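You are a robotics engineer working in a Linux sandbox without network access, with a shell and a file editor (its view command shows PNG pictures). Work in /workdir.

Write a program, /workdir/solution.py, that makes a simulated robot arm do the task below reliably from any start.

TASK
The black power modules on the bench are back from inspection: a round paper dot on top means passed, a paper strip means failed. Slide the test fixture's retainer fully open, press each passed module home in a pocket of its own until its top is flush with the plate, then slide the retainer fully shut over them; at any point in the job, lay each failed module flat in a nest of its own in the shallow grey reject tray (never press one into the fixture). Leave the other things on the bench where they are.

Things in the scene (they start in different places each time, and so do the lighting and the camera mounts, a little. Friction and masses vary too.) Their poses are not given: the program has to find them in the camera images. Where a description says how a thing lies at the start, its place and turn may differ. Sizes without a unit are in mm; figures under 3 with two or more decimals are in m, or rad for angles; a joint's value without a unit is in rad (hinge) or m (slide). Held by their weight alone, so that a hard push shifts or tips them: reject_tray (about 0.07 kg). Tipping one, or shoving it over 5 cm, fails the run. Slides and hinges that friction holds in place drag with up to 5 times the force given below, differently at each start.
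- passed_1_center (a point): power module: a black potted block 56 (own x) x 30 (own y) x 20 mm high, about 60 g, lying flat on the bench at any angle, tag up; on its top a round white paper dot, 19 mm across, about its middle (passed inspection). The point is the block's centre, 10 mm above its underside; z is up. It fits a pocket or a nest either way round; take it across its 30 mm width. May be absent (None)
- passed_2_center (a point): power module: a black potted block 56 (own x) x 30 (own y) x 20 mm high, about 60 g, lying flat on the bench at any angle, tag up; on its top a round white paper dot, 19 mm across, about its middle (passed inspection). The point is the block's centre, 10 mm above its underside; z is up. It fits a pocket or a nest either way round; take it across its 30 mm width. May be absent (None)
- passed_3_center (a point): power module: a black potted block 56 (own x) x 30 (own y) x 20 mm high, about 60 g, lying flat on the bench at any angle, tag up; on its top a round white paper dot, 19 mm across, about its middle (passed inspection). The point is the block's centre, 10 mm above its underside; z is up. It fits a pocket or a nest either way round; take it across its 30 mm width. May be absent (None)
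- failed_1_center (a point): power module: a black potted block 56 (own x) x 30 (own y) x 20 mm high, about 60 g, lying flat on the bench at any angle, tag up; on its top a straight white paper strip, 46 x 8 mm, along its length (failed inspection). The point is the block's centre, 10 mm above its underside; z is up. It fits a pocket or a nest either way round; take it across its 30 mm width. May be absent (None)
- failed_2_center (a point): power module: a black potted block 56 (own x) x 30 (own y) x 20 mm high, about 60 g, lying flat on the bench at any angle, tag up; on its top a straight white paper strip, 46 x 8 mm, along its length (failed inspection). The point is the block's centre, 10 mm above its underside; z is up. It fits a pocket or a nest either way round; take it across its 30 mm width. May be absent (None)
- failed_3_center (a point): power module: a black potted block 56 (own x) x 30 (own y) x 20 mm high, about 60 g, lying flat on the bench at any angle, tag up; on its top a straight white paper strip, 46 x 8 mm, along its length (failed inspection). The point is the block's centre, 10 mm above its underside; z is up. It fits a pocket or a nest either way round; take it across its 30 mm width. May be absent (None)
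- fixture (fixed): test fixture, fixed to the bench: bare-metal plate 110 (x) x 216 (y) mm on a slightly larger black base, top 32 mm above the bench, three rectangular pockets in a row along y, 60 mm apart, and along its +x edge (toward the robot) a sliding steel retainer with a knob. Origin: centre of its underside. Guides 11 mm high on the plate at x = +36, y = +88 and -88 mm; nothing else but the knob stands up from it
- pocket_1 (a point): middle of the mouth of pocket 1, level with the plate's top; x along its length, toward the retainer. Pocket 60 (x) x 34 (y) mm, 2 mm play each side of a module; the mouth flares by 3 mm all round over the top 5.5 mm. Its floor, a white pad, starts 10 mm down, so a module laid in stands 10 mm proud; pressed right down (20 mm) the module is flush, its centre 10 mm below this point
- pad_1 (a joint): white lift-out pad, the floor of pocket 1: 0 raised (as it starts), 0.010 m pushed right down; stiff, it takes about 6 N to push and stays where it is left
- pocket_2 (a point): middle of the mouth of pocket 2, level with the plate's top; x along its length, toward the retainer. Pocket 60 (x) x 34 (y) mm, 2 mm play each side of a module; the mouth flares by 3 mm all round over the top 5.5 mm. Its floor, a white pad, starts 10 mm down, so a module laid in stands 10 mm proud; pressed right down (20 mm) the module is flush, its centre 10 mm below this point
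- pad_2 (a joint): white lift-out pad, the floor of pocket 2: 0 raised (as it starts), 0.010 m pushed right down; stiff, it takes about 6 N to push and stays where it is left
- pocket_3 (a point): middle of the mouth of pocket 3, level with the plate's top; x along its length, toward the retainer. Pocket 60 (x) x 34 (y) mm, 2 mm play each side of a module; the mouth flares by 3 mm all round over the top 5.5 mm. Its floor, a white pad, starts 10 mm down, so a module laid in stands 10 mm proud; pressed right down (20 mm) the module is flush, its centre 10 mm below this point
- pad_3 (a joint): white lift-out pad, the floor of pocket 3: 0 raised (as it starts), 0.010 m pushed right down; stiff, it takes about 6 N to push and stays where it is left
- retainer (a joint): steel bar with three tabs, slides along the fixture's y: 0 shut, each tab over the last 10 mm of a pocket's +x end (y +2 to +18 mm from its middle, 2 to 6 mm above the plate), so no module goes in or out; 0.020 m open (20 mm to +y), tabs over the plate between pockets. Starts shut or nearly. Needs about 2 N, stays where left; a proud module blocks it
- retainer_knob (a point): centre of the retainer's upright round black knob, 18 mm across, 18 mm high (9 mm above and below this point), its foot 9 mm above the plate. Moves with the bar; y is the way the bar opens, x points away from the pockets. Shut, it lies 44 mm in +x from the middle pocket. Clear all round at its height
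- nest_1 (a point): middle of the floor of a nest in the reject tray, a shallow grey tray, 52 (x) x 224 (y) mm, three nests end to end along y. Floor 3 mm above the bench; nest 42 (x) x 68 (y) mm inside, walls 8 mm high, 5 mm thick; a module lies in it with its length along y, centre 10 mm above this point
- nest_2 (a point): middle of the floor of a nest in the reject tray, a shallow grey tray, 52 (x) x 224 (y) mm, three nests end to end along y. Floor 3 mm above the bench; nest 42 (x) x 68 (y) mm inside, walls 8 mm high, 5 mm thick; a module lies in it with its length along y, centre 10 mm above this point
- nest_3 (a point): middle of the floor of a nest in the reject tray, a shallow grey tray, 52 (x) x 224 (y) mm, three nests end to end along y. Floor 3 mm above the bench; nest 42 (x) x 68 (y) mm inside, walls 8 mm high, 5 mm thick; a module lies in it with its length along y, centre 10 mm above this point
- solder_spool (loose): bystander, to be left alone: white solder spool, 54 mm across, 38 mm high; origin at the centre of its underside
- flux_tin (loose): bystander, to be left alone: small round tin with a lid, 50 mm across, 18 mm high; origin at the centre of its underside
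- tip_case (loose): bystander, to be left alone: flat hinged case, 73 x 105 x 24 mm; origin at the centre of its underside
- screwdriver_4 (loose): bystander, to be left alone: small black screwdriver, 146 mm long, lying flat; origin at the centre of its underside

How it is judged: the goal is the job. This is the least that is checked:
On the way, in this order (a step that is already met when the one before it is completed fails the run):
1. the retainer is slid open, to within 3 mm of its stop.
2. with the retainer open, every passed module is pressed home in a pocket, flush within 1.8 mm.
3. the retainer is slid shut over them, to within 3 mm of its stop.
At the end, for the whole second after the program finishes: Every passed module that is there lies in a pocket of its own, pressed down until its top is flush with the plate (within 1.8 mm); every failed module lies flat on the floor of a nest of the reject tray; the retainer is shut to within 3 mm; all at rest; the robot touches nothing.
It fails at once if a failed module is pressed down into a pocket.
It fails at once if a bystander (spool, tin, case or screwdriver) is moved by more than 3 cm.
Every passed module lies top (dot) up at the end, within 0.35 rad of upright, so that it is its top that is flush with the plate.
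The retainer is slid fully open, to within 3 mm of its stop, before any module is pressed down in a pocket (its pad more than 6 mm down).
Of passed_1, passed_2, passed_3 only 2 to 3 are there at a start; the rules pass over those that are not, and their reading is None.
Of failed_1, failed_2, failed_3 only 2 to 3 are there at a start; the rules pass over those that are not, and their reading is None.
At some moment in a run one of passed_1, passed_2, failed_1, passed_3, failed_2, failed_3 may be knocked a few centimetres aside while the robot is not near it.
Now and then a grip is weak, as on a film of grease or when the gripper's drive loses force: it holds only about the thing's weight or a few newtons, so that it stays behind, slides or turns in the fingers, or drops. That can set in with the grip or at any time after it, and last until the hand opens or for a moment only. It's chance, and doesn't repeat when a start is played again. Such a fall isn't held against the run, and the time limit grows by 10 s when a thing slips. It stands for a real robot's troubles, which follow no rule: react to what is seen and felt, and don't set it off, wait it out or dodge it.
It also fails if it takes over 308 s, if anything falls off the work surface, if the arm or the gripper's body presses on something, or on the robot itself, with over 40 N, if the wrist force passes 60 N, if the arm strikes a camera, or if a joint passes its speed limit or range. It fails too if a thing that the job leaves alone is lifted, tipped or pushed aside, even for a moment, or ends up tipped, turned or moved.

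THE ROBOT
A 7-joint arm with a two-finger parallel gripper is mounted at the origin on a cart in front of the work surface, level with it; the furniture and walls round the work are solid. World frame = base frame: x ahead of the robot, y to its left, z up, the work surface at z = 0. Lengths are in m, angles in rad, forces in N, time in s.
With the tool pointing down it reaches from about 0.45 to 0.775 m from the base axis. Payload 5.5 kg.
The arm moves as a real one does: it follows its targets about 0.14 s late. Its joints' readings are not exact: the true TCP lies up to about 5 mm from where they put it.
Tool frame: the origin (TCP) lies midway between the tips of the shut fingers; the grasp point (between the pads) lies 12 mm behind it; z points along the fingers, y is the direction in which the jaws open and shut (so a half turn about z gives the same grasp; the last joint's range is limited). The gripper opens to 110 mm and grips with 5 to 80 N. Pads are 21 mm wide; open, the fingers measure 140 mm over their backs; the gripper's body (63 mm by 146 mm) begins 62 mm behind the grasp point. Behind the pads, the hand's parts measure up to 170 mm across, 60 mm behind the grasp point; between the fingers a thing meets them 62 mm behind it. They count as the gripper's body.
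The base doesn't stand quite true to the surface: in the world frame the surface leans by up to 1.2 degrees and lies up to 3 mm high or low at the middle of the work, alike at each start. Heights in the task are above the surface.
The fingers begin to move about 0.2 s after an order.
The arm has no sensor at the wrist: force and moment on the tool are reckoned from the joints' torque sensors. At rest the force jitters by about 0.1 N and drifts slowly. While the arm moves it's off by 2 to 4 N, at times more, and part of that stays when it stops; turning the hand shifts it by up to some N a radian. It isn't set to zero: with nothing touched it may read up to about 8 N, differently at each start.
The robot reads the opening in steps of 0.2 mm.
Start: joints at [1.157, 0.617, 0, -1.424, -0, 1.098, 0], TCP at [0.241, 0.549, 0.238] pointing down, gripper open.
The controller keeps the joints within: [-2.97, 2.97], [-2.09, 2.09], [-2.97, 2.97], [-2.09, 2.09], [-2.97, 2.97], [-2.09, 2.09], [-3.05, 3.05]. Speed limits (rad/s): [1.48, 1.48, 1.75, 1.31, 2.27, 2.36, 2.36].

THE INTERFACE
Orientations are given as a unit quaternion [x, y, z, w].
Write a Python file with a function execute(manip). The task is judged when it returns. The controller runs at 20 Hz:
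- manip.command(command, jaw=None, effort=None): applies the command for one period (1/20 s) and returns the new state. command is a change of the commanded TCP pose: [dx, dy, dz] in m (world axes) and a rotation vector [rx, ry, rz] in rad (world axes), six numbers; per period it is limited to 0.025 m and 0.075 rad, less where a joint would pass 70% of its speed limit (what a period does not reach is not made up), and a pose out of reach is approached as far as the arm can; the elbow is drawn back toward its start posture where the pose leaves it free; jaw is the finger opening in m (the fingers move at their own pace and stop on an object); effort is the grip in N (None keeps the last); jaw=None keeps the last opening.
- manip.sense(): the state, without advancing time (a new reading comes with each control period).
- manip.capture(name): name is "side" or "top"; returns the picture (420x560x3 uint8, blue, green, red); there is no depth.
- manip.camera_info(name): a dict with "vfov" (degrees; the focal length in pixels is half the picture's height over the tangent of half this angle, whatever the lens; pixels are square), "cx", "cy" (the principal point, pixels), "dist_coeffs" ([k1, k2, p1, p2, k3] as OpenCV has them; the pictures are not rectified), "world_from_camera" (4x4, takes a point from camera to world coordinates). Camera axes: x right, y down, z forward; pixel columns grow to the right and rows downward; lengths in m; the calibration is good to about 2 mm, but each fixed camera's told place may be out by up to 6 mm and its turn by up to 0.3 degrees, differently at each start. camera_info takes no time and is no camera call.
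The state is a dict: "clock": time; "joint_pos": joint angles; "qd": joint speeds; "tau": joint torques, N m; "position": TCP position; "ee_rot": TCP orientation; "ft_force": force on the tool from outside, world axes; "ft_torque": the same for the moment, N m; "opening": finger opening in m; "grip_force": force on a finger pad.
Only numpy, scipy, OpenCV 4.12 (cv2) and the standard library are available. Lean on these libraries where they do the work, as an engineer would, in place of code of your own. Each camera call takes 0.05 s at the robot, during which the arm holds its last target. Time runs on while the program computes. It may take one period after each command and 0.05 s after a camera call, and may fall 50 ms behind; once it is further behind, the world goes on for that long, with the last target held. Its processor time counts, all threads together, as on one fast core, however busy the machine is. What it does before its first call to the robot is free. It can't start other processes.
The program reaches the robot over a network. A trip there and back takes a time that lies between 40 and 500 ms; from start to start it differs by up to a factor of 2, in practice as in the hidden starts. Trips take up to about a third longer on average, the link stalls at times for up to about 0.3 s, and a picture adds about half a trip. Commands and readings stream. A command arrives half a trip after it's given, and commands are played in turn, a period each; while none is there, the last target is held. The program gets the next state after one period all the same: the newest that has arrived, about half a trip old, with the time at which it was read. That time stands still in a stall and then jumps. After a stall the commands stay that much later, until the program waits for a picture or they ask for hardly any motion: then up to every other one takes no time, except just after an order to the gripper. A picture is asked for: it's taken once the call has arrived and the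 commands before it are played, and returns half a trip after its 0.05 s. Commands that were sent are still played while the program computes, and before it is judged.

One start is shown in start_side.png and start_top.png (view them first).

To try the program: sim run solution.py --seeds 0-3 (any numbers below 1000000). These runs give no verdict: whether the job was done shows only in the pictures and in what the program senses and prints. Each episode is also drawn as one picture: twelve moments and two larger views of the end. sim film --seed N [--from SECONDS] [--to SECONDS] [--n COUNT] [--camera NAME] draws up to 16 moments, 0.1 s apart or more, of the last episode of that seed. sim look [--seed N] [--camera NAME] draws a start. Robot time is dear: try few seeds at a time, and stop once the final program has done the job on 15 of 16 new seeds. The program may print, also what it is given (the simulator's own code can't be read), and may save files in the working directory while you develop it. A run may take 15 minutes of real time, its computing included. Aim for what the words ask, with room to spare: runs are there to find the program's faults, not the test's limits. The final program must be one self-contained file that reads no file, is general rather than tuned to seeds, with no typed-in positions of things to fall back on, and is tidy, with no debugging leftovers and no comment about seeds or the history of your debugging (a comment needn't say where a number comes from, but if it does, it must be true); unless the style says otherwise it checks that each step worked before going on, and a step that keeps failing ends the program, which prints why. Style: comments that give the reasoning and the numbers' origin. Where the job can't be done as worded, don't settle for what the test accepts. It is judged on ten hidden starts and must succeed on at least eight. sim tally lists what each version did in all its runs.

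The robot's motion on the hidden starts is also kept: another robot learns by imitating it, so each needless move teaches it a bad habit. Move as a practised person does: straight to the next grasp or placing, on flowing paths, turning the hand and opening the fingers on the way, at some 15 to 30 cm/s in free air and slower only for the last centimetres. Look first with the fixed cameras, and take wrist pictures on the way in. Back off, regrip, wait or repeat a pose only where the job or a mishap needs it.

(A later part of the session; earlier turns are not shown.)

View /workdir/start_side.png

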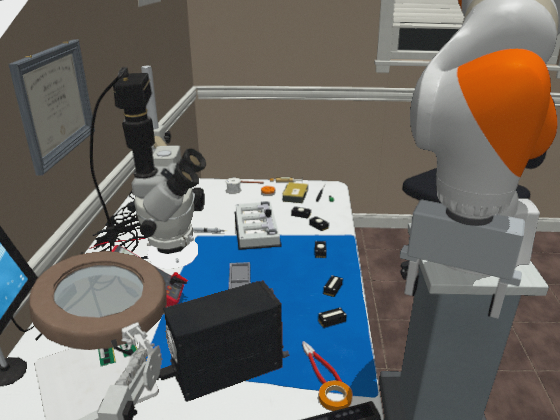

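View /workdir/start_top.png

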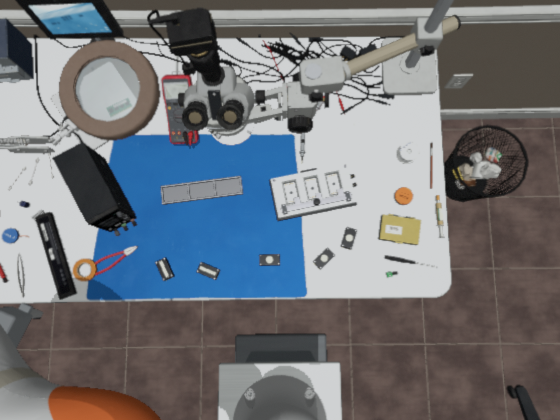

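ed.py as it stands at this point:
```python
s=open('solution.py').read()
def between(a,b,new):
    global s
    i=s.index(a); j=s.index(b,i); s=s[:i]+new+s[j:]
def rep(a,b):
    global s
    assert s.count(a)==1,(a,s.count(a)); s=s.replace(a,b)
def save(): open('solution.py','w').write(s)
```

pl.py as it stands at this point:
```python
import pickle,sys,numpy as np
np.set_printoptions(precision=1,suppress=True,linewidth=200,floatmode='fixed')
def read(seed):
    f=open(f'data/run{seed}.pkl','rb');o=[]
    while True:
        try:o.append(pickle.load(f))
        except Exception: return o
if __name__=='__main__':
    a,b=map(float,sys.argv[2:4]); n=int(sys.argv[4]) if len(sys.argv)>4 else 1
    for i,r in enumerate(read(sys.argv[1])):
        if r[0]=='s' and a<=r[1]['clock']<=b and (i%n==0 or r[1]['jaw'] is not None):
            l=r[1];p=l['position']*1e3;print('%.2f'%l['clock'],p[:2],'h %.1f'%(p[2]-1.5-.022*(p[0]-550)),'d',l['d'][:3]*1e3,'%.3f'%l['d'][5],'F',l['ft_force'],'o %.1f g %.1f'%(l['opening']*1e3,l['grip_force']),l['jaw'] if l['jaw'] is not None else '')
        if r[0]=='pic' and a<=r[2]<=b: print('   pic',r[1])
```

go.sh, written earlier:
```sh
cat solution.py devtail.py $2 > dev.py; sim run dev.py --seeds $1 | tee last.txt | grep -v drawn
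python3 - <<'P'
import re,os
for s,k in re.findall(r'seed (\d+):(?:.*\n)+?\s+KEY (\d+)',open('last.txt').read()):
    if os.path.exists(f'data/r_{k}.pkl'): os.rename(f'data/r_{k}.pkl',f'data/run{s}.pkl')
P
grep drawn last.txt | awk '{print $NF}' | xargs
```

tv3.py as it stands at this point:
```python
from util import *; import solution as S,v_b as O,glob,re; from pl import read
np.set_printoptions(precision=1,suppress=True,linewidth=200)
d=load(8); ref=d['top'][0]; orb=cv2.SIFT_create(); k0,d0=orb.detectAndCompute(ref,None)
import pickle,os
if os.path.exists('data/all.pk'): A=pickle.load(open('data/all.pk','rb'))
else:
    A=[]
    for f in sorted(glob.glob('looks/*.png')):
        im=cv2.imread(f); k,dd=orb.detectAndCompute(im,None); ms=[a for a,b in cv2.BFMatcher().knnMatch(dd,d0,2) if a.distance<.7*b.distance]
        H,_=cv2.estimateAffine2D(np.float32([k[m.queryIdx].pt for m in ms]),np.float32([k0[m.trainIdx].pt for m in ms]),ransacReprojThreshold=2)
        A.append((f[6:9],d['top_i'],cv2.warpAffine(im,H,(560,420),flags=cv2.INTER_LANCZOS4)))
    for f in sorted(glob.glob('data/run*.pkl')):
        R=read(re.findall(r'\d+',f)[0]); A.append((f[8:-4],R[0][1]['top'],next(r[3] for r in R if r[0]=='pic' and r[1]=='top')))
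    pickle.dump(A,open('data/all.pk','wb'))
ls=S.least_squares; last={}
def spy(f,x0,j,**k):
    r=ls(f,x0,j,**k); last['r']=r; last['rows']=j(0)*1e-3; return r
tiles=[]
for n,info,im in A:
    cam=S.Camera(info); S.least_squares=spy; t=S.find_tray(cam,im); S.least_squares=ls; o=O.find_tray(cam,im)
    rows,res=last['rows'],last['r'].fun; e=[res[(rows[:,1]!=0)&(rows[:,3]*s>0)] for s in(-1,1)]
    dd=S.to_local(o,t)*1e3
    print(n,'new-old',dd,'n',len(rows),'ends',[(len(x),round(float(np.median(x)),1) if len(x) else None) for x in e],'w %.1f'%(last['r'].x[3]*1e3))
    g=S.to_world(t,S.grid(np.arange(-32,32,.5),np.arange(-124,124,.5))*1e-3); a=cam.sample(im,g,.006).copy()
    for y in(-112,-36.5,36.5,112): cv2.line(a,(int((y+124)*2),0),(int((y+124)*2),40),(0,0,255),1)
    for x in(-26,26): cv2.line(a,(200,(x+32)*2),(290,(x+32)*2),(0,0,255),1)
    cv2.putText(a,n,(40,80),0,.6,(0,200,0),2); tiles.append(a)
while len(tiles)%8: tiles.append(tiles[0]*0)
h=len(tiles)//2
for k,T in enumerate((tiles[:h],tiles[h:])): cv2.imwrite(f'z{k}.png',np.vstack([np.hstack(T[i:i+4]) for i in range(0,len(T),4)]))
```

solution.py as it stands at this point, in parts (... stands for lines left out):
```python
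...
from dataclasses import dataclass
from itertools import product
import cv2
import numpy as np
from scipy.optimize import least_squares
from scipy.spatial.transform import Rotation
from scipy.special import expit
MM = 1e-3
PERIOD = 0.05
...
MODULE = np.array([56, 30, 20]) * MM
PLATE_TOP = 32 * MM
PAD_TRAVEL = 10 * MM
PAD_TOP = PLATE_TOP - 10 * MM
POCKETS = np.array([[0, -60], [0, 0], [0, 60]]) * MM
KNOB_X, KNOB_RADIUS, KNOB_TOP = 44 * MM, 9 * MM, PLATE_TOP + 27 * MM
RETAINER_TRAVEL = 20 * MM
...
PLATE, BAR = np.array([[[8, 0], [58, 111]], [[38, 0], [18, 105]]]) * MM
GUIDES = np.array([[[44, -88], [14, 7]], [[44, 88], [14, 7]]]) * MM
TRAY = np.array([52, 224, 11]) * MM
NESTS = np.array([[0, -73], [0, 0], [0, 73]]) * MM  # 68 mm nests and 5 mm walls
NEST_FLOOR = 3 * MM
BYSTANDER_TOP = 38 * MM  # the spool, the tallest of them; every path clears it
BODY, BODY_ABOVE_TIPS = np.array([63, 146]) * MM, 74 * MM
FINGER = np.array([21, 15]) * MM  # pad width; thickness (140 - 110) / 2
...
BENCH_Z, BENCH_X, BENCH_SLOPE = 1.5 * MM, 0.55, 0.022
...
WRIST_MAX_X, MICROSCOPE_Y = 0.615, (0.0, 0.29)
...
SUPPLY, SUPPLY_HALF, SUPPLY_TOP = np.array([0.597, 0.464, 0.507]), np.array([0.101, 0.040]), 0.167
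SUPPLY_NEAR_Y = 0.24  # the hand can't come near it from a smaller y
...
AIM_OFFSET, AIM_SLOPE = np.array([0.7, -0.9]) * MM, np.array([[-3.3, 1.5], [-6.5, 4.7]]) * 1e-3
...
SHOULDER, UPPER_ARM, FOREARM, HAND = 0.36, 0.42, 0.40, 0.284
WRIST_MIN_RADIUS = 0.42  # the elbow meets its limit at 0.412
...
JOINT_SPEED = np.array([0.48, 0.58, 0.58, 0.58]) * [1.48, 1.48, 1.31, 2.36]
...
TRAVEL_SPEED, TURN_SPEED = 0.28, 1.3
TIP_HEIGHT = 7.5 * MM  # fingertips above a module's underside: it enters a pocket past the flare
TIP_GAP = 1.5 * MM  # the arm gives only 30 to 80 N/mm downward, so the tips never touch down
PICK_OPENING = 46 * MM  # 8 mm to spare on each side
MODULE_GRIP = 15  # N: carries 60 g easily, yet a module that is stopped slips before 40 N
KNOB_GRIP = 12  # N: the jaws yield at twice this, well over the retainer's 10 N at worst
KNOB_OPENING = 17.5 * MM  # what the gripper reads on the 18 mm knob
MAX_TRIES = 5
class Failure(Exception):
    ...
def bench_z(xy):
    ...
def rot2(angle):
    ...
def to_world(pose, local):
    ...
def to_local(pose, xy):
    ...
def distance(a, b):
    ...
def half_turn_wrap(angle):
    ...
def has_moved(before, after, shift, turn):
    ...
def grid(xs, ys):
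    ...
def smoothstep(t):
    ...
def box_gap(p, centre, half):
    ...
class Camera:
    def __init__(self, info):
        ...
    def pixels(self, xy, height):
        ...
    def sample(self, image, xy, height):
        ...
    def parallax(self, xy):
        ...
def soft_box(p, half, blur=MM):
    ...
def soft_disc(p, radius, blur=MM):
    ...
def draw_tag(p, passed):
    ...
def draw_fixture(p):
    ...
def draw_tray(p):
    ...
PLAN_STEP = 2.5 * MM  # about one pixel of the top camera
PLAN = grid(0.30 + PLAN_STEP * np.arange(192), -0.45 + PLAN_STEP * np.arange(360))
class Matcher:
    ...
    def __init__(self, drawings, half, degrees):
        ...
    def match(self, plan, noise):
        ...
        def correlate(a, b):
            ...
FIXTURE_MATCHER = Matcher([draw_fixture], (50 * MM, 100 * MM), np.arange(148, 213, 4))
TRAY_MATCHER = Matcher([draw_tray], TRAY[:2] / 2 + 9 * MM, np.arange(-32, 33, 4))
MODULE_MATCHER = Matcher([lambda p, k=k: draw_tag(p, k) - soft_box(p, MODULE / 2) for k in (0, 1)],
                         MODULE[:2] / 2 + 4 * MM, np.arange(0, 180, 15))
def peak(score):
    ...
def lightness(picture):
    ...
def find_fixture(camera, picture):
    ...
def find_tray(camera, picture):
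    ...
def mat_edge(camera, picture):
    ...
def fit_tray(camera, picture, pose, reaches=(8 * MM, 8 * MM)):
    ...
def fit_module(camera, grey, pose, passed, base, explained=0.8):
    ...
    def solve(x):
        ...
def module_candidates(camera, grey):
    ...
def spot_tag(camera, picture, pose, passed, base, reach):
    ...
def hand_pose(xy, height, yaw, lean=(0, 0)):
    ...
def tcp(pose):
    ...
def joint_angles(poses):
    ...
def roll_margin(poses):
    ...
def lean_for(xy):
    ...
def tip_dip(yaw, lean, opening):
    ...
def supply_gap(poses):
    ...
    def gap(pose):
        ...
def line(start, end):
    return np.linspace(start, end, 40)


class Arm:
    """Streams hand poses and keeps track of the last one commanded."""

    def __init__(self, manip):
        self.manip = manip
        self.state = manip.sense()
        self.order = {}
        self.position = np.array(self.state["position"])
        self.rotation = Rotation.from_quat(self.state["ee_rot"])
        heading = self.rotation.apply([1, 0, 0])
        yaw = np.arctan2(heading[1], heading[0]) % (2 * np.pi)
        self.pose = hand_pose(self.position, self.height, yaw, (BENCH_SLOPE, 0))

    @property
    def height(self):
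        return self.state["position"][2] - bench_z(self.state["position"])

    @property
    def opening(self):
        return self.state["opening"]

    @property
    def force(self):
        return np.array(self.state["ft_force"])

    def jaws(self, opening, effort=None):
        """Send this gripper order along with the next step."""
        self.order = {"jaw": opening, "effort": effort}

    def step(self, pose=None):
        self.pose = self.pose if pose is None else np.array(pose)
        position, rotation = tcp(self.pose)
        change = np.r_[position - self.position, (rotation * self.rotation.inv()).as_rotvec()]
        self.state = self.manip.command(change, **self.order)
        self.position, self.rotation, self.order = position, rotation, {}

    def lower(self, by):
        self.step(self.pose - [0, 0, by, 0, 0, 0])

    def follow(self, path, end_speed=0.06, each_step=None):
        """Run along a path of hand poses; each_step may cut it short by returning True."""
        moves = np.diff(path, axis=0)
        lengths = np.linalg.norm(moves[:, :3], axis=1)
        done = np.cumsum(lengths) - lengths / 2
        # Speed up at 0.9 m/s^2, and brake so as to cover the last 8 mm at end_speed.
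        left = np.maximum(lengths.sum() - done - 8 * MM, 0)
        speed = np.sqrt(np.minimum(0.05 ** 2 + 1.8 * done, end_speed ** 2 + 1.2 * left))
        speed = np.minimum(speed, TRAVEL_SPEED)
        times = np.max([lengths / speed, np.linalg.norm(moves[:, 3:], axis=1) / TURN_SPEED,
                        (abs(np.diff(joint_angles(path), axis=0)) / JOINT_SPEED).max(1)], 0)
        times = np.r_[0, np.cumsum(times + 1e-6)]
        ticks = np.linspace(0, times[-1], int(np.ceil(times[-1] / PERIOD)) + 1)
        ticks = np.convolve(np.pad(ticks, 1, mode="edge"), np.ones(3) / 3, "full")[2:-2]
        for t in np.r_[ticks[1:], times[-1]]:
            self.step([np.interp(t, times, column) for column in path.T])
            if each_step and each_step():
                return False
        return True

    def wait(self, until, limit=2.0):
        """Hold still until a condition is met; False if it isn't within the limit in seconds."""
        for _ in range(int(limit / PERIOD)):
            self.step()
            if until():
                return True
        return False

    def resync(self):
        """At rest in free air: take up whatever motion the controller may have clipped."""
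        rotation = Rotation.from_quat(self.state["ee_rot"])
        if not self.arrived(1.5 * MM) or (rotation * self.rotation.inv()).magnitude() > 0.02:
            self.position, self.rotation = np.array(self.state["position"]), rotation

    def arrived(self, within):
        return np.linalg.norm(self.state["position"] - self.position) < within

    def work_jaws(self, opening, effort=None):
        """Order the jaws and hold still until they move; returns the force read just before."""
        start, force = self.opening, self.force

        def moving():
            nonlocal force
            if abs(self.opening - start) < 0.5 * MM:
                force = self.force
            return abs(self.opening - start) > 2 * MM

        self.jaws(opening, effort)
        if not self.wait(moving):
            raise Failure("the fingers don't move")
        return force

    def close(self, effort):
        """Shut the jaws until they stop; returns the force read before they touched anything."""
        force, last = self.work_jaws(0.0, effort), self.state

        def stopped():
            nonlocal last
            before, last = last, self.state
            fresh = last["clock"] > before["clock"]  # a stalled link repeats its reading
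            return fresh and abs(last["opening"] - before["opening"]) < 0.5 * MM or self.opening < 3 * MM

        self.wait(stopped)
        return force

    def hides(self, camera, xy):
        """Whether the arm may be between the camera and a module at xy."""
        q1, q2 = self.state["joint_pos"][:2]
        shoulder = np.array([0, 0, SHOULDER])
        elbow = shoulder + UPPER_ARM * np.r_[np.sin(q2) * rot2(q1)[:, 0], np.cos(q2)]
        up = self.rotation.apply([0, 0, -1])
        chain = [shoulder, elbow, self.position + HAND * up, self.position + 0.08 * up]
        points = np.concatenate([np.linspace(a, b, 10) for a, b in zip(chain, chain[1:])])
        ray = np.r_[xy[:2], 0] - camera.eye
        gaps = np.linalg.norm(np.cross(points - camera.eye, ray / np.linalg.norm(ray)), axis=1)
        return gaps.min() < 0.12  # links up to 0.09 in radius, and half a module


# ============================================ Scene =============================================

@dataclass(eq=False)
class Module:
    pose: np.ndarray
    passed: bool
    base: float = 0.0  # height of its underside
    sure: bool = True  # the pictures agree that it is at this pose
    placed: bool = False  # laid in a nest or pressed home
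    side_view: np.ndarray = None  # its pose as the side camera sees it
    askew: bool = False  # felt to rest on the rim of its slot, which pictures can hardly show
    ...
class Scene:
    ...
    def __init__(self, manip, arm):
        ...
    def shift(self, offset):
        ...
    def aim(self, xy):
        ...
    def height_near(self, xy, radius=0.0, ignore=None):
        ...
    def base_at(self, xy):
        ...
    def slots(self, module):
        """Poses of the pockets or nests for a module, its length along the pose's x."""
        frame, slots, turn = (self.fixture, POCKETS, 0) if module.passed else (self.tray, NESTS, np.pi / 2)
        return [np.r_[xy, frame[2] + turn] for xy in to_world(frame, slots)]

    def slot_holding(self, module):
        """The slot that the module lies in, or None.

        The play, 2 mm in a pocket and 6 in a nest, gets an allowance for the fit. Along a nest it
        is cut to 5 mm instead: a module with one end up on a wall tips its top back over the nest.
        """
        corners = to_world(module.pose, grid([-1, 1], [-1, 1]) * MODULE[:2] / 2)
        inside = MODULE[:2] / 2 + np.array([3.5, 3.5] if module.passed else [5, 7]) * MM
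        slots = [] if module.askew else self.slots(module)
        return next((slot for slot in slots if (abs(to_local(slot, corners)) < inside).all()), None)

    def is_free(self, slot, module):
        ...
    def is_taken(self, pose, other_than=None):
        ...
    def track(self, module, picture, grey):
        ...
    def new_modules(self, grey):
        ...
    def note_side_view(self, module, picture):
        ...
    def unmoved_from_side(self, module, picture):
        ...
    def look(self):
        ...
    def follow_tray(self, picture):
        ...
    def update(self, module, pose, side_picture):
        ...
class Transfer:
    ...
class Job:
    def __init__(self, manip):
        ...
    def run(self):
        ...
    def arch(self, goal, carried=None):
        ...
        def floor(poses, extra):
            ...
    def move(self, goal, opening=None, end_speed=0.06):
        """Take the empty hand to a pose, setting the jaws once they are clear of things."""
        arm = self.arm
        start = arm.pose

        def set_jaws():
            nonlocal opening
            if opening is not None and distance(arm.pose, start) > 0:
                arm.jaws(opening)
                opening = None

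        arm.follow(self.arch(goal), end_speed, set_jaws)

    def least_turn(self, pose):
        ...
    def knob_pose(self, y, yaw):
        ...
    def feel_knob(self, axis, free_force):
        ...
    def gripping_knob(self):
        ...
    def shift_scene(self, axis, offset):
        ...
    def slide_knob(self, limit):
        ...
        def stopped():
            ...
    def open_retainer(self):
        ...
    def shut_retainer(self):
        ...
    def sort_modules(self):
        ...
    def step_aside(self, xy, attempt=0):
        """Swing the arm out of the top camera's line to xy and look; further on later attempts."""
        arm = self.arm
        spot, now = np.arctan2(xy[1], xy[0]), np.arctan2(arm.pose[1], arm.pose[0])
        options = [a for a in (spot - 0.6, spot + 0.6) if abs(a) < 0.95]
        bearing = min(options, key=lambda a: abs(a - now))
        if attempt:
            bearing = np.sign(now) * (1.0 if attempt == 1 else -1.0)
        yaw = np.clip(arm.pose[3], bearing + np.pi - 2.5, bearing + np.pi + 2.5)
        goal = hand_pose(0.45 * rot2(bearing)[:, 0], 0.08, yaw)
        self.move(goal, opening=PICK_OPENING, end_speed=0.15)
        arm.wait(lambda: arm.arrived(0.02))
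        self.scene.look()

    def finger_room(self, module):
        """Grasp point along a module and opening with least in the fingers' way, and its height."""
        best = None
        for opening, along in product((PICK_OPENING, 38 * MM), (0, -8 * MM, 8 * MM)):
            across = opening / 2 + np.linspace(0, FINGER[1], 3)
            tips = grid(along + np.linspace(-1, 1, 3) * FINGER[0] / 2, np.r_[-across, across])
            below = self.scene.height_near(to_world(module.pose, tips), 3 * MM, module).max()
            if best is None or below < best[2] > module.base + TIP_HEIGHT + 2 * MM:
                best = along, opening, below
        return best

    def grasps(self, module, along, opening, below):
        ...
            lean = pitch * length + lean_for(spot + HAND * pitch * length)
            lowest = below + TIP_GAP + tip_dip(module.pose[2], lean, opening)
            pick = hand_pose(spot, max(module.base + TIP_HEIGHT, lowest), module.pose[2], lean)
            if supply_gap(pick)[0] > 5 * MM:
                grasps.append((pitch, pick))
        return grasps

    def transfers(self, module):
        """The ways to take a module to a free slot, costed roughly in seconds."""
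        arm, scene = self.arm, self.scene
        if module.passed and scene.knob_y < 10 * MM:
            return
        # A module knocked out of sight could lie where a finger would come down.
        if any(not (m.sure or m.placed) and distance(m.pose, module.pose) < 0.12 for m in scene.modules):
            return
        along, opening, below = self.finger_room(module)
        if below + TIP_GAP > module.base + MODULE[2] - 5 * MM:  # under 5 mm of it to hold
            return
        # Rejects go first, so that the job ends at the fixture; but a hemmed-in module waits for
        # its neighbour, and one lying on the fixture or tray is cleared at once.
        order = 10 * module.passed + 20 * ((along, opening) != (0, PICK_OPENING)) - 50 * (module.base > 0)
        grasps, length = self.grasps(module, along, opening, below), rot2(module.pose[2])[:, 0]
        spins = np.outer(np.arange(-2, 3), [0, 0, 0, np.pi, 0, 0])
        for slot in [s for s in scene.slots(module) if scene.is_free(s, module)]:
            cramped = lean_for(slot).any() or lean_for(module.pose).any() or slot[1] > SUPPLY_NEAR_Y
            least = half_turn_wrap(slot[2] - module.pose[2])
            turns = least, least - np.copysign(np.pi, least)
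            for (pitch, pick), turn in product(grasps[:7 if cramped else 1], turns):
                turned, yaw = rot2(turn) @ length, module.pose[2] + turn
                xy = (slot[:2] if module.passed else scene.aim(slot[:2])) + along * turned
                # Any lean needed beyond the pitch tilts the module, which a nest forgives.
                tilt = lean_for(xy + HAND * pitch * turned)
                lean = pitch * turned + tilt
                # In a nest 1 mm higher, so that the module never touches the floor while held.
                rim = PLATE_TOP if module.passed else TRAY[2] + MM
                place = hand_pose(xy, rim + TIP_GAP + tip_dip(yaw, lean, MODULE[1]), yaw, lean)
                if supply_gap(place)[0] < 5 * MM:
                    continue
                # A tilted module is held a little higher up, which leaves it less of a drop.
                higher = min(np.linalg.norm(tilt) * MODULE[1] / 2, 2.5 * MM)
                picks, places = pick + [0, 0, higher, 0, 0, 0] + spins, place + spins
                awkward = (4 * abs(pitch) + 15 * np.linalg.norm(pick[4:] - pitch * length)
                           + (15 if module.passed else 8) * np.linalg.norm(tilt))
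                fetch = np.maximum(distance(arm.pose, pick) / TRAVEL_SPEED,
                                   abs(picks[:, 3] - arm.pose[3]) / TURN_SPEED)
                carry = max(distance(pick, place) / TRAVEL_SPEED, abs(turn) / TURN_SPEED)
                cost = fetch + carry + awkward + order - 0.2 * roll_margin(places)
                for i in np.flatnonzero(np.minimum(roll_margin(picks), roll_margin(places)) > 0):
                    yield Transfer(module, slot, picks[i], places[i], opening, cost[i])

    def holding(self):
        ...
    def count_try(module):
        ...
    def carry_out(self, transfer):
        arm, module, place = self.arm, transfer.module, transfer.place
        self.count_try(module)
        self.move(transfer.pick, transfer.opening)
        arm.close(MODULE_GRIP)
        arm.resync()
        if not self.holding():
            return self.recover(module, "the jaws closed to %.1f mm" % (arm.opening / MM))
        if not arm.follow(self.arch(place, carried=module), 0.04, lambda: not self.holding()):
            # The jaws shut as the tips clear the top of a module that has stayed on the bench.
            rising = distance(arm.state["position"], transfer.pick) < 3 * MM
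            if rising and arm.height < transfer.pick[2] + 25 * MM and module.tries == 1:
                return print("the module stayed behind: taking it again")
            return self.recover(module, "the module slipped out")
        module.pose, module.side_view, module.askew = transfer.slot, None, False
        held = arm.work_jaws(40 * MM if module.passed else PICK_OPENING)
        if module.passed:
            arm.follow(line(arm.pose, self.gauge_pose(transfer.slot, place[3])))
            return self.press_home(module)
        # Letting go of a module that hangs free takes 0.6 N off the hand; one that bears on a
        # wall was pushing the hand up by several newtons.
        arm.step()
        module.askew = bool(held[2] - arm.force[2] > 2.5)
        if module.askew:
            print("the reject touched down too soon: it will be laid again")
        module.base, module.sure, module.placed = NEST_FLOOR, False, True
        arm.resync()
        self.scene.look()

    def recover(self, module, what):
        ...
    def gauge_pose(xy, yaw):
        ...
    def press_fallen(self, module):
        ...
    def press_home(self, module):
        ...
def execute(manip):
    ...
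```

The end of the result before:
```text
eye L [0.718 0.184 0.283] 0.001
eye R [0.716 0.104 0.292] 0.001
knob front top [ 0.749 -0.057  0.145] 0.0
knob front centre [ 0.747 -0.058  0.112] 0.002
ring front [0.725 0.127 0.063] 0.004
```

```bash
cd /workdir && python3 - <<'P'
from ed import *
between("        The play, 2 mm in a pocket and 6 in a nest","        slots = [] if module.askew",'''        The play, 2 mm in a pocket and 6 in a nest, gets an allowance for the fits. Pictures can't
        show that a module lies flat, as one propped on a wall tips its top back over the nest;
        that is felt when it is let go.
        """
        corners = to_world(module.pose, grid([-1, 1], [-1, 1]) * MODULE[:2] / 2)
        inside = MODULE[:2] / 2 + (3.5 if module.passed else 8) * MM
''')
rep("    askew: bool = False  # felt to rest on the rim of its slot, which pictures can hardly show","    askew: bool = False  # may rest on the rim of its slot, so it has to be laid again")
rep('''            return self.recover(module, "the module slipped out")''','''            module.askew = module.askew or not module.passed  # a passed one is gauged before the press
            return self.recover(module, "the module slipped out")''')
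between("    def finger_room(self","    def transfers(self",'''    def under_fingers(self, module, along, opening):
        """Points that the closing fingertips sweep, from the grasp point, and the heights there."""
        across = np.linspace(MODULE[1] / 2, opening / 2 + FINGER[1], 12)
        tips = grid(np.linspace(-1, 1, 3) * FINGER[0] / 2, np.r_[-across, across])
        return tips, self.scene.height_near(to_world(module.pose, tips + [along, 0]), 3 * MM, module)

    def finger_room(self, module):
        """Grasp point along a module and opening with least in the fingers' way, and its height."""
        best = None
        for opening, along in product((PICK_OPENING, 38 * MM), (0, -8 * MM, 8 * MM)):
            below = self.under_fingers(module, along, opening)[1].max()
            if best is None or below < best[2] > module.base + TIP_HEIGHT + 2 * MM:
                best = along, opening, below
        return best

    def grasps(self, module, along, opening):
        """Hand poses to take a module, by the hand's pitch about its jaw axis, least pitch first.

        A module picked and placed with the same pitch stays level, which is how the hand keeps
        off the power supply and the microscope.
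        """
        spot, axes = self.scene.aim(to_world(module.pose, [along, 0])), rot2(module.pose[2])
        tips, below = self.under_fingers(module, along, opening)
        grasps = []
        for pitch in sorted(np.arange(-5, 6) * 0.08, key=abs):
            lean = pitch * axes[:, 0] + lean_for(spot + HAND * pitch * axes[:, 0])
            lowest = (below + tips @ (lean @ axes)).max() + TIP_GAP  # tips dip on the side it leans to
            pick = hand_pose(spot, max(module.base + TIP_HEIGHT, lowest), module.pose[2], lean)
            if supply_gap(pick)[0] > 5 * MM:
                grasps.append((pitch, pick))
        return grasps

''')
rep("self.grasps(module, along, opening, below)","self.grasps(module, along, opening)")
between("                # In a nest 1 mm higher, so that","                awkward =",'''                # A tilted module is held a little higher up, which leaves it less of a drop.
                sag = np.linalg.norm(tilt) * MODULE[1] / 2
                held_at = max(pick[2] - module.base, TIP_HEIGHT + min(sag, 2.5 * MM))
                # The tips stop above the rim, and the module hangs free until it is let go.
                rim, floor = (PLATE_TOP, PAD_TOP) if module.passed else (TRAY[2] + MM, NEST_FLOOR)
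                height = max(rim + TIP_GAP + tip_dip(yaw, lean, MODULE[1]), floor + MM + sag + held_at)
                place = hand_pose(xy, height, yaw, lean)
                if supply_gap(place)[0] < 5 * MM:
                    continue
                picks = hand_pose(pick, module.base + held_at, pick[3], pick[4:]) + spins
                places = place + spins
''')
save()
P
awk 'length>110{print FNR}' solution.py; python3 dry.py > o.txt; grep -c STUCK o.txt; grep tight o.txt; awk '{if($6>m)m=$6; if($10>c)c=$10}END{print m,c}' o.txt
python3 - <<'P'
import pickle,numpy as np,solution as S
X=[]
for n,i,im in pickle.load(open('data/all.pk','rb')): X+=[(*p,n) for p in S.to_world(S.find_tray(S.Camera(i),im),S.NESTS).round(3).tolist()]
print(sorted([x for x in X if -.13<x[1]<.02])[-6:]); print(sorted([x for x in X if x[1]>=.02])[-8:])
P
cat > hook2.py <<'P'
_co0=Job.carry_out
def _co(self,t):
    _co0(self,t); m=t.module
    if not m.passed and m.placed and not hasattr(m,'forced'): m.forced=m.askew=True; m.sure=False; print('   FORCED askew')
Job.carry_out=_co
P
bash go.sh 241 hook2.py; bash go.sh 14 hook2.py
```

```text
0
100 clutter gap 61  top 90 psu 52 cpu 0.08 tight(46,2,8) tight(46,2,8) tight(46,1,8) tight(46,1,8) tight(46,1,8)
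101 clutter gap 65  top 94 psu 45 cpu 0.12 tight(46,1,8) tight(46,3,8) tight(46,3,8) tight(46,1,8) tight(46,1,8) tight(46,2,8)
102 clutter gap 51  top 94 psu 86 cpu 0.03 tight(46,1,8) tight(46,1,8) tight(46,2,8) tight(46,1,8)
103 clutter gap 66  top 110 psu 37 cpu 0.09 tight(46,1,8) tight(46,3,10) F lean 0.00/0.13 tight(46,1,10) F lean 0.00/0.16 tight(46,2,8) tight(46,3,8)
104 clutter gap 76  top 105 psu 79 cpu 0.16 tight(46,1,8) tight(46,2,8) tight(46,1,8) tight(46,1,8) tight(46,1,8) tight(46,2,8) P lean 0.16/0.16
105 clutter gap 24  top 90 psu 999 cpu 0.07 tight(46,1,8) tight(46,3,8) tight(46,2,8) tight(46,1,8) tight(46,1,8)
106 clutter gap 22  top 117 psu 27 cpu 0.10 tight(46,1,8) tight(46,2,8) tight(46,1,8) tight(46,3,8) tight(46,1,8) tight(46,1,8)
107 clutter gap 35  top 105 psu 999 cpu 0.11 tight(46,1,8) tight(46,2,8) tight(46,1,8) tight(46,1,8) tight(46,2,8) P lean 0.08/0.10
108 clutter gap 18  top 110 psu 999 cpu 0.11 tight(46,1,8) tight(46,1,8) tight(46,1,8) tight(46,1,8) tight(46,2,8)
109 clutter gap 40  top 105 psu 71 cpu 0.11 tight(46,1,8) tight(46,1,8) tight(46,1,8) tight(46,2,8) tight(46,2,8)
110 clutter gap 41  top 91 psu 42 cpu 0.06 tight(46,1,8) tight(46,2,8) tight(46,3,8) tight(46,1,8) tight(46,1,8)
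111 clutter gap 61  top 103 psu 999 cpu 0.08 tight(46,1,8) tight(46,1,8) tight(46,1,8) tight(46,2,8) tight(46,2,8)
112 clutter gap 47  top 114 psu 77 cpu 0.06 tight(46,1,8) tight(46,2,8) tight(46,1,8) tight(46,2,8) tight(46,1,8)
113 clutter gap 44  top 114 psu 33 cpu 0.08 tight(46,1,8) tight(46,1,8) tight(46,1,8) tight(46,2,8) tight(46,3,8)
114 clutter gap 50  top 147 psu 18 cpu 0.08 tight(46,2,10) F lean 0.00/0.17 tight(46,1,10) F lean 0.00/0.17 tight(46,2,8) tight(46,1,8) tight(46,3,8)
115 clutter gap 19  top 119 psu 55 cpu 0.08 tight(46,1,8) tight(46,1,8) tight(46,1,8) tight(46,3,8) tight(46,3,8)
116 clutter gap 26  top 84 psu 25 cpu 0.14 tight(46,1,8) tight(46,2,8) tight(46,1,8) tight(46,1,8) tight(46,1,8)
117 clutter gap 84  top 91 psu 999 cpu 0.03 tight(46,1,8) tight(46,2,8) tight(46,2,8) tight(46,1,8)
118 clutter gap 43  top 87 psu 999 cpu 0.06 tight(46,2,8) tight(46,3,8) tight(46,1,8) tight(46,1,8) tight(46,1,8)
119 clutter gap 33  top 96 psu 64 cpu 0.10 tight(46,1,8) tight(46,2,8) tight(46,1,8) tight(46,2,8) tight(46,1,8) tight(46,1,8) P lean 0.16/0.16
120 clutter gap 68  top 113 psu 25 cpu 0.05 tight(46,1,8) tight(46,1,8) tight(46,1,8) tight(46,1,8)
121 clutter gap 58  top 109 psu 31 cpu 0.08 tight(46,1,8) tight(46,3,8) tight(46,1,8) tight(46,1,8) tight(46,2,8)
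122 clutter gap 36  top 116 psu 12 cpu 0.06 tight(46,1,8) tight(46,2,8) tight(46,1,8) tight(46,2,8)
123 clutter gap 37  top 115 psu 80 cpu 0.08 tight(46,1,8) tight(46,2,8) tight(46,1,8) tight(46,2,8) tight(46,1,8)
124 clutter gap 17  top 94 psu 73 cpu 0.04 tight(46,1,8) tight(46,2,8) tight(46,2,8) tight(46,1,8)
125 clutter gap 35  top 106 psu 999 cpu 0.08 tight(46,2,8) tight(46,2,8) tight(46,1,8) tight(46,1,8) tight(46,1,9) P lean 0.00/0.11
126 clutter gap 24  top 132 psu 21 cpu 0.06 tight(46,1,8) tight(46,1,8) tight(46,1,8) tight(46,2,8) tight(46,1,8) tight(46,2,8)
127 clutter gap 68  top 103 psu 47 cpu 0.10 tight(46,1,8) tight(46,2,8) tight(46,1,8) tight(46,1,8) tight(46,1,8) tight(46,2,8)
128 clutter gap 42  top 93 psu 85 cpu 0.08 tight(46,2,8) tight(46,2,8) tight(46,3,8) tight(46,1,8) tight(46,1,8)
129 clutter gap 20  top 113 psu 87 cpu 0.07 tight(46,1,8) tight(46,2,8) tight(46,1,8) tight(46,1,8) tight(46,3,8)
130 clutter gap 15  top 106 psu 76 cpu 0.06 tight(46,1,8) tight(46,3,8) tight(46,2,8) tight(46,1,8) tight(46,3,8)
131 clutter gap 40  top 84 psu 28 cpu 0.11 tight(46,1,8) tight(46,2,8) tight(46,1,8) tight(46,1,8) P lean 0.16/0.16 tight(46,2,8) P lean 0.16/0.16
132 clutter gap 40  top 113 psu 51 cpu 0.04 tight(46,1,8) tight(46,2,8) tight(46,1,8) tight(46,1,8) tight(46,3,8)
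133 clutter gap 50  top 82 psu 60 cpu 0.05 tight(46,1,8) tight(46,2,8) tight(46,1,8) tight(46,1,8) tight(46,2,8)
134 clutter gap 36  top 110 psu 55 cpu 0.04 tight(46,1,8) tight(46,2,8) tight(46,1,8) tight(46,1,8) tight(46,3,8)
135 clutter gap 69  top 95 psu 999 cpu 0.03 tight(46,2,8) tight(46,2,8) tight(46,1,8) tight(46,2,8) tight(46,1,8)
136 clutter gap 79  top 98 psu 35 cpu 0.05 tight(46,1,8) tight(46,1,8) tight(46,1,8) tight(46,2,8)
137 clutter gap 22  top 116 psu 95 cpu 0.06 tight(46,1,8) tight(46,2,8) tight(46,1,8) P lean 0.16/0.16 tight(46,1,8) P lean 0.16/0.16 tight(46,2,8) P lean 0.16/0.16
138 clutter gap 71  top 81 psu 999 cpu 0.04 tight(46,2,8) tight(46,2,8) tight(46,2,8) tight(46,1,8) tight(46,1,8)
139 clutter gap 65  top 113 psu 82 cpu 0.07 tight(46,1,8) tight(46,2,8) tight(46,2,8) tight(46,1,8) tight(46,1,8) P lean 0.06/0.11
140 clutter gap 40  top 110 psu 34 cpu 0.08 tight(46,2,8) tight(46,1,8) tight(46,1,8) tight(46,1,8) tight(46,1,8) P lean 0.16/0.16 tight(46,1,8) P lean 0.16/0.16
141 clutter gap 35  top 104 psu 999 cpu 0.06 tight(46,1,8) tight(46,3,8) tight(46,1,8) tight(46,1,8) tight(46,2,8)
142 clutter gap 30  top 111 psu 54 cpu 0.06 tight(46,1,8) tight(46,3,8) tight(46,1,8) tight(46,2,8) tight(46,1,8) tight(46,2,8)
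143 clutter gap 72  top 106 psu 35 cpu 0.14 tight(46,1,8) tight(46,2,8) tight(46,2,8) tight(46,1,8) tight(46,1,8)
144 clutter gap 57  top 89 psu 95 cpu 0.04 tight(46,1,8) tight(46,1,8) tight(46,2,8) tight(46,2,8)
145 clutter gap 69  top 95 psu 999 cpu 0.05 tight(46,1,8) tight(46,2,8) tight(46,1,8) tight(46,1,8) P lean 0.16/0.16
146 clutter gap 72  top 101 psu 999 cpu 0.05 tight(46,1,8) tight(46,1,8) tight(46,1,8) tight(46,2,8)
147 clutter gap 24  top 84 psu 999 cpu 0.06 tight(46,1,8) tight(46,3,8) tight(46,2,8) tight(46,2,8) tight(46,1,8)
147 0.16
[(0.633, -0.062, '122'), (0.633, -0.045, '140'), (0.634, -0.004, '104'), (0.641, -0.089, '6'), (0.642, -0.125, '107'), (0.649, -0.017, '6')]
[(0.653, 0.201, '3'), (0.657, 0.252, '14'), (0.659, 0.135, '103'), (0.663, 0.128, '114'), (0.663, 0.201, '114'), (0.664, 0.055, '114'), (0.667, 0.18, '14'), (0.677, 0.108, '14')]
seed 241: ran (53.87 s, 0.19 s of it while the program computed)
  peaks (forces smoothed over 0.04 s; joint_speed as a share of its limit): {'wrist_N': 29.25, 'joint_speed': 0.56}
  printed:
    KEY 325547
    0.0 found 3 passed and 2 failed modules
    8.2 retainer open; the camera was off by -2.9, 4.4 mm
    8.8   -> F pick [0.45  0.015 0.009 2.55  0.    0.   ] place [ 0.648  0.087  0.017  1.558 -0.117  0.   ] open 46
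    12.7    FORCED askew
    12.7   -> F pick [0.428 0.193 0.009 1.001 0.    0.   ] place [ 0.649  0.16   0.017  1.558 -0.12   0.   ] open 46
    16.9    FORCED askew
    16.9   -> P pick [ 0.482 -0.159  0.008  1.036  0.     0.   ] place [ 0.605 -0.208  0.034 -0.031  0.     0.   ] open 46
    24.9 pressed home: -0.1 mm from flush at 19 N
    24.9      upd F placed [0.6 1.4] 1.1 deg
    24.9      upd F placed [ -9.5 -15.7] 4.2 deg
    24.9 a module lies 18 mm from where it was expected
    24.9      TRAY moved [ 4.5 -4.8 74.2]
    24.9   -> F pick [ 0.648  0.161  0.015  1.578 -0.115  0.   ] place [ 0.654  0.155  0.018  1.632 -0.136  0.   ] open 46
    29.0   -> F pick [ 0.664  0.077  0.018  1.632 -0.171  0.   ] place [ 0.658  0.082  0.022  1.632 -0.152  0.   ] open 46
    31.9   -> P pick [ 0.441 -0.254  0.008  4.257  0.     0.   ] place [ 0.609 -0.088  0.034  3.11   0.     0.   ] open 46
    40.5 pressed home: -0.2 mm from flush at 17 N
    40.5      upd F placed [-0.7  1.5] 3.4 deg
    40.5      upd F placed [-0.1  1.3] 0.2 deg
    40.5   -> P pick [0.372 0.285 0.008 3.47  0.    0.   ] place [ 0.607 -0.148  0.034  3.11   0.     0.   ] open 46
    48.8 pressed home: -0.1 mm from flush at 19 N
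    51.9 retainer shut, -0.5 mm from where its stop should be
    52.4 job done
1 run
/workdir/pics/film_89_241.png
seed 14: ran (60.42 s, 0.17 s of it while the program computed)
  peaks (forces smoothed over 0.04 s; joint_speed as a share of its limit): {'wrist_N': 28.47, 'joint_speed': 0.57}
  printed:
    KEY 309872
    0.0 found 3 passed and 2 failed modules
    8.2 retainer open; the camera was off by -0.9, 8.5 mm
    8.6   -> F pick [0.45  0.051 0.008 4.671 0.01  0.24 ] place [ 0.66   0.244  0.016  4.846 -0.032  0.238] open 46
    13.2    FORCED askew
    13.2   -> F pick [0.458 0.191 0.01  5.32  0.    0.   ] place [ 0.67   0.172  0.02   4.846 -0.193  0.   ] open 46
    17.6    FORCED askew
    17.6   -> P pick [ 0.436 -0.109  0.008  3.575  0.     0.   ] place [ 0.585 -0.079  0.034  3.29   0.     0.   ] open 46
    25.4 pressed home: -0.3 mm from flush at 17 N
    25.4      upd F placed [0.9 5.2] -1.5 deg
    25.4 a module lies 5 mm from where it was expected
    25.4      upd F placed [0.1 0.9] -0.6 deg
    25.4   -> F pick [ 0.655  0.245  0.015  4.819 -0.026  0.239] place [ 0.66   0.244  0.016  4.846 -0.032  0.238] open 46
    29.2      unsure [array([0.668, 0.172])]
    29.2   -> P pick [ 0.471 -0.208  0.008  3.634  0.     0.   ] place [ 0.603 -0.198  0.034  3.29   0.     0.   ] open 46
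    36.9 pressed home: -0.1 mm from flush at 18 N
    36.9      upd F placed [-0.9  1.2] 2.1 deg
    36.9      upd F loose [0.3 0.1] 0.2 deg
    36.9   -> F pick [ 0.669  0.172  0.018  4.84  -0.189  0.   ] place [ 0.67   0.172  0.022  4.846 -0.193  0.   ] open 46
    40.0 the module slipped out: looking for it
    40.0   -> F pick [ 0.669  0.172  0.018  4.84  -0.189  0.   ] place [ 0.67   0.172  0.022  4.846 -0.193  0.   ] open 46
    40.9 the jaws closed to 46.0 mm: looking for it
    41.3      ASIDE (array([0.6686917 , 0.17183219]),)
    43.2      upd F loose [ 0.1 -2.2] 0.6 deg
    43.2   -> F pick [ 0.667  0.171  0.017  4.85  -0.184  0.   ] place [ 0.67   0.172  0.021  4.846 -0.193  0.   ] open 46
    47.3   -> P pick [0.396 0.328 0.008 5.617 0.    0.   ] place [ 0.594 -0.139  0.034  3.29   0.     0.   ] open 46
    55.5 pressed home: -0.3 mm from flush at 19 N
    55.5      upd F placed [1.1 0.8] -0.1 deg
    55.5      upd F placed [7.8 8.7] 0.8 deg
    55.5 a module lies 12 mm from where it was expected
    55.5      TRAY moved [-2.8  1.5 11.1]
    58.5 retainer shut, -0.9 mm from where its stop should be
    59.0 job done
1 run
/workdir/pics/film_90_14.png
```

```bash
cd /workdir && python3 pl.py 14 38.7 41.4 1
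```

```text
38.72 [654.4  88.8] h 81.2 d [ 2.3 13.1 -3.9] 0.054 F [ 0.6 -0.4 -0.7] o 46.0 g 0.0 
38.77 [656.8 102.3] h 78.9 d [ 2.1 11.9 -4.7] 0.049 F [ 2.4 -1.4 -2.3] o 46.0 g 0.0 
38.82 [659.2 115.6] h 76.1 d [ 1.8  9.8 -5.7] 0.040 F [ 2.0  0.6 -1.1] o 46.0 g 0.0 
38.87 [661.5 128.8] h 72.8 d [ 1.2  6.9 -7.1] 0.028 F [0.4 0.7 0.4] o 46.0 g 0.0 
38.92 [663.7 141.3] h 68.7 d [ 0.4  2.1 -8.2] 0.008 F [0.4 2.3 0.2] o 46.0 g 0.0 
38.97 [665.7 152.4] h 63.7 d [ 0.0  0.0 -7.1] 0.000 F [ 1.2 -0.2 -0.4] o 46.0 g 0.0 
39.02 [667.2 161.2] h 57.6 d [ 0.0 -0.0 -5.6] 0.000 F [ 1.6  1.1 -0.7] o 46.0 g 0.0 
39.07 [668.0 166.9] h 50.6 d [ 0.0  0.0 -4.2] 0.000 F [ 2.0  3.4 -0.4] o 46.0 g 0.0 
39.12 [668.4 169.8] h 43.5 d [ 0.0  0.0 -3.0] 0.000 F [ 1.6  2.2 -1.0] o 46.0 g 0.0 
39.17 [668.6 171.0] h 37.2 d [ 0.0  0.0 -3.0] 0.000 F [ 1.7  2.2 -0.7] o 46.0 g 0.0 
39.22 [668.6 171.5] h 31.8 d [ 0.0  0.0 -2.0] 0.000 F [4.0 1.9 1.0] o 46.0 g 0.0 
39.27 [668.6 171.7] h 27.6 d [ 0.0  0.0 -1.0] 0.000 F [3.4 1.4 1.1] o 46.0 g 0.0 
39.32 [668.7 171.8] h 24.1 d [0.0 0.0 0.0] 0.000 F [3.7 0.4 1.1] o 46.0 g 0.0 0.0
39.37 [668.7 171.8] h 21.4 d [0.0 0.0 0.0] 0.000 F [ 2.9 -0.4  0.7] o 46.0 g 0.0 
39.42 [668.7 171.8] h 19.6 d [0.0 0.0 0.0] 0.000 F [2.8 0.4 0.2] o 46.0 g 0.0 
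39.47 [668.7 171.8] h 18.7 d [0.0 0.0 0.0] 0.000 F [2.8 0.9 0.7] o 46.0 g 0.0 
39.52 [668.7 171.8] h 18.2 d [0.0 0.0 0.0] 0.000 F [2.9 1.0 0.8] o 46.0 g 0.0 
39.57 [668.8 171.8] h 18.1 d [0.0 0.0 0.0] 0.000 F [3.3 0.8 1.0] o 39.2 g 0.0 
39.62 [668.8 171.8] h 18.0 d [0.0 0.0 0.0] 0.000 F [3.8 0.8 1.1] o 30.2 g 14.9 
39.67 [668.8 171.8] h 18.0 d [0.0 0.0 0.0] 0.000 F [3.1 0.6 1.8] o 30.2 g 14.9 
39.72 [668.8 171.9] h 18.0 d [0.0 0.0 3.5] 0.000 F [3.2 0.6 1.9] o 30.2 g 14.9 
39.77 [668.8 171.9] h 18.0 d [0.0 0.0 5.6] 0.000 F [3.0 0.4 2.9] o 30.2 g 11.3 
39.82 [668.7 171.8] h 18.3 d [0.0 0.0 7.7] 0.000 F [ 3.2  0.6 -0.1] o 30.4 g 5.3 
39.87 [668.6 171.8] h 20.0 d [0.0 0.0 9.8] 0.000 F [ 3.0  0.6 -1.7] o 30.2 g 4.9 
39.92 [668.6 171.8] h 23.7 d [0.0 0.0 9.5] 0.000 F [ 2.6  0.8 -4.3] o 29.8 g 4.8 
39.97 [668.6 171.8] h 29.5 d [ 1.0 -0.3 -6.2] 0.006 F [ 2.2  1.7 -3.9] o 16.7 g 0.0 
   pic top
   pic side
40.27 [669.8 171.6] h 47.9 d [-1.0  0.3 -2.9] -0.006 F [ 0.6  0.7 -0.1] o 0.4 g 0.0 
40.32 [669.8 171.6] h 47.9 d [-0.0  0.0 -5.0] -0.000 F [0.5 0.9 0.2] o 0.4 g 0.0 0.046
40.37 [669.7 171.6] h 47.5 d [ 0.0  0.0 -5.8] 0.000 F [1.3 1.2 1.3] o 0.4 g 0.0 
40.42 [669.5 171.7] h 45.8 d [ 0.0  0.0 -4.7] 0.000 F [1.5 1.3 1.6] o 0.4 g 0.0 
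40.47 [669.2 171.8] h 42.4 d [ 0.0  0.0 -3.4] 0.000 F [1.9 1.6 1.7] o 0.4 g 0.0 
40.52 [669.1 171.8] h 37.9 d [ 0.0  0.0 -2.7] 0.000 F [ 1.8  0.8 -0.3] o 0.4 g 0.0 
40.57 [668.9 171.9] h 33.3 d [ 0.0  0.0 -2.7] 0.000 F [ 1.7  0.8 -0.5] o 9.5 g 0.0 
40.62 [668.8 171.8] h 29.3 d [ 0.0  0.0 -1.8] 0.000 F [ 1.3 -0.0 -0.9] o 26.4 g 0.0 
40.67 [668.7 171.8] h 26.0 d [ 0.0  0.0 -0.9] 0.000 F [ 1.9 -0.2  0.2] o 39.2 g 0.0 
40.72 [668.8 171.8] h 23.3 d [0.0 0.0 0.0] 0.000 F [ 2.2  0.2 -0.0] o 43.7 g 0.0 0.0
40.77 [668.7 171.8] h 21.0 d [0.0 0.0 0.0] 0.000 F [ 2.2  0.8 -0.4] o 45.2 g 0.0 
40.82 [668.7 171.8] h 19.4 d [0.0 0.0 0.0] 0.000 F [ 2.2  1.7 -0.7] o 45.8 g 0.0 
40.87 [668.7 171.8] h 18.6 d [0.0 0.0 0.0] 0.000 F [ 3.0  1.6 -0.3] o 46.0 g 0.0 
40.92 [668.7 171.8] h 18.2 d [0.0 0.0 0.0] 0.000 F [3.0 1.6 0.1] o 46.0 g 0.0 0.053998000000000004
40.97 [668.8 171.8] h 18.0 d [0.0 0.0 0.0] 0.000 F [2.8 1.8 0.3] o 39.2 g 0.0 
41.02 [668.8 171.8] h 18.0 d [0.0 0.0 0.0] 0.000 F [3.0 2.1 0.7] o 30.2 g 14.9 
41.07 [668.8 171.9] h 18.0 d [0.0 0.0 0.0] 0.000 F [2.6 2.0 1.2] o 30.0 g 14.9 
41.12 [668.8 171.9] h 18.0 d [0.0 0.0 0.0] 0.000 F [2.6 2.1 1.3] o 30.0 g 14.9 
41.17 [668.8 171.8] h 18.0 d [0.0 0.0 0.0] 0.000 F [3.0 2.1 0.2] o 36.9 g 0.0 
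41.22 [668.8 171.9] h 17.9 d [0.0 0.0 0.0] 0.000 F [3.0 2.0 0.1] o 47.9 g 0.0 
41.27 [668.8 171.8] h 17.9 d [0.0 0.0 0.0] 0.000 F [3.0 1.9 0.1] o 51.9 g 0.0 
41.32 [668.8 171.8] h 17.9 d [0.0 0.0 3.6] 0.000 F [3.0 2.1 0.1] o 53.2 g 0.0 
41.37 [668.8 171.9] h 17.9 d [0.0 0.0 5.9] 0.000 F [3.0 2.0 0.0] o 53.8 g 0.0
```

```bash
cd /workdir && python3 - <<'P'
from ed import *
between("        start, force = self.opening, self.force\n","        self.jaws(opening, effort)",'''        start, force, way = self.opening, self.force, np.sign(opening - self.opening)

        def moving():
            nonlocal start, force
            gone = way * (self.opening - start)
            if gone < 0:  # still finishing the order before
                start = self.opening
            if gone < 0.5 * MM:
                force = self.force
            return gone > 2 * MM

''')
rep('''        arm = self.arm
        start = arm.pose

''','''        arm = self.arm
        start = arm.pose
        if opening is not None and abs(opening - arm.opening) > 3 * MM and distance(start, goal) < 25 * MM:
            # A second try on the spot: the way down is too short to set the jaws on.
            top = hand_pose(start, self.arch(goal)[:, 2].max(), start[3], start[4:])
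            arm.follow(line(start, top), end_speed=0.15)
            arm.jaws(opening)
            if not arm.wait(lambda: abs(opening - arm.opening) < 8 * MM):
                raise Failure("the fingers don't open")

''')
save()
P
awk 'length>110{print FNR}' solution.py
cat > hook3.py <<'P'
_st={'n':0,'k':0}
def HOOK(p,c,jaw,effort):
    s=p.m.sense(); held=abs(s['opening']-.03)<.002 and s['grip_force']>10
    if held and c[2]>.002 and s['position'][2]<.012 and _st['k']==0 and not _st.get('done'):
        _st['n']+=1; _st['done']=True
        if _st['n'] in(1,3,4,6): _st['k']=4; print('   HOOK stay'); return c,0.033,effort
    if jaw==0: _st['done']=False
    if _st['k']>0:
        _st['k']-=1
        if _st['k']==0 and jaw is None: return c,0.0,effort
    return c,jaw,effort
P
bash go.sh 230 hook3.py
```

```text
seed 230: ran (50.46 s, 0.16 s of it while the program computed)
  peaks (forces smoothed over 0.04 s; joint_speed as a share of its limit): {'wrist_N': 29.23, 'joint_speed': 0.56}
  printed:
    KEY 334280
    0.0 found 2 passed and 2 failed modules
    7.8 retainer open; the camera was off by 1.3, 4.9 mm
    8.2   -> F pick [ 0.436 -0.123  0.008  3.226  0.     0.   ] place [0.562 0.09  0.014 1.811 0.    0.   ] open 46
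    9.7    HOOK stay
    10.2 the module slipped out: looking for it
    10.2   -> F pick [ 0.436 -0.123  0.008  3.226  0.     0.   ] place [0.562 0.09  0.014 1.811 0.    0.   ] open 46
    14.2   -> F pick [0.412 0.108 0.008 1.955 0.    0.   ] place [0.545 0.162 0.014 1.811 0.    0.   ] open 46
    16.3    HOOK stay
    17.0 the module slipped out: looking for it
    17.0      unsure [array([0.411, 0.107])]
    17.0      ASIDE (array([0.42768138, 0.11401372]),)
    18.7      upd F placed [-0.4 -1.3] 0.6 deg
    18.7      upd F loose [-1.5 12. ] 7.0 deg
    18.7 a module lies 12 mm from where it was expected
    18.7   -> F pick [0.418 0.11  0.008 1.988 0.    0.   ] place [0.545 0.162 0.014 1.811 0.    0.   ] open 46
    21.0    HOOK stay
    21.6 the module slipped out: looking for it
    21.6      unsure [array([0.417, 0.109])]
    21.6      ASIDE (array([0.43324644, 0.11611211]),)
    23.2      upd F loose [-0.8 11.7] 5.4 deg
    23.2 a module lies 12 mm from where it was expected
    23.2   -> F pick [0.424 0.113 0.008 1.997 0.    0.   ] place [0.545 0.162 0.014 1.811 0.    0.   ] open 46
    27.2   -> P pick [0.381 0.197 0.008 2.796 0.    0.   ] place [ 0.554 -0.064  0.034  3.334  0.     0.   ] open 46
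    29.6    HOOK stay
    30.1 the module slipped out: looking for it
    30.1   -> P pick [0.381 0.197 0.008 2.796 0.    0.   ] place [ 0.554 -0.064  0.034  3.334  0.     0.   ] open 46
    36.5 pressed home: -0.2 mm from flush at 18 N
    36.5      upd F placed [ 0.7 -0.2] -0.2 deg
    36.5   -> P pick [0.399 0.326 0.008 2.561 0.    0.   ] place [ 0.565 -0.123  0.034  3.334  0.     0.   ] open 46
    45.3 pressed home: -0.2 mm from flush at 17 N
    48.4 retainer shut, -0.4 mm from where its stop should be
    48.8 job done
1 run
/workdir/pics/film_91_230.png
```

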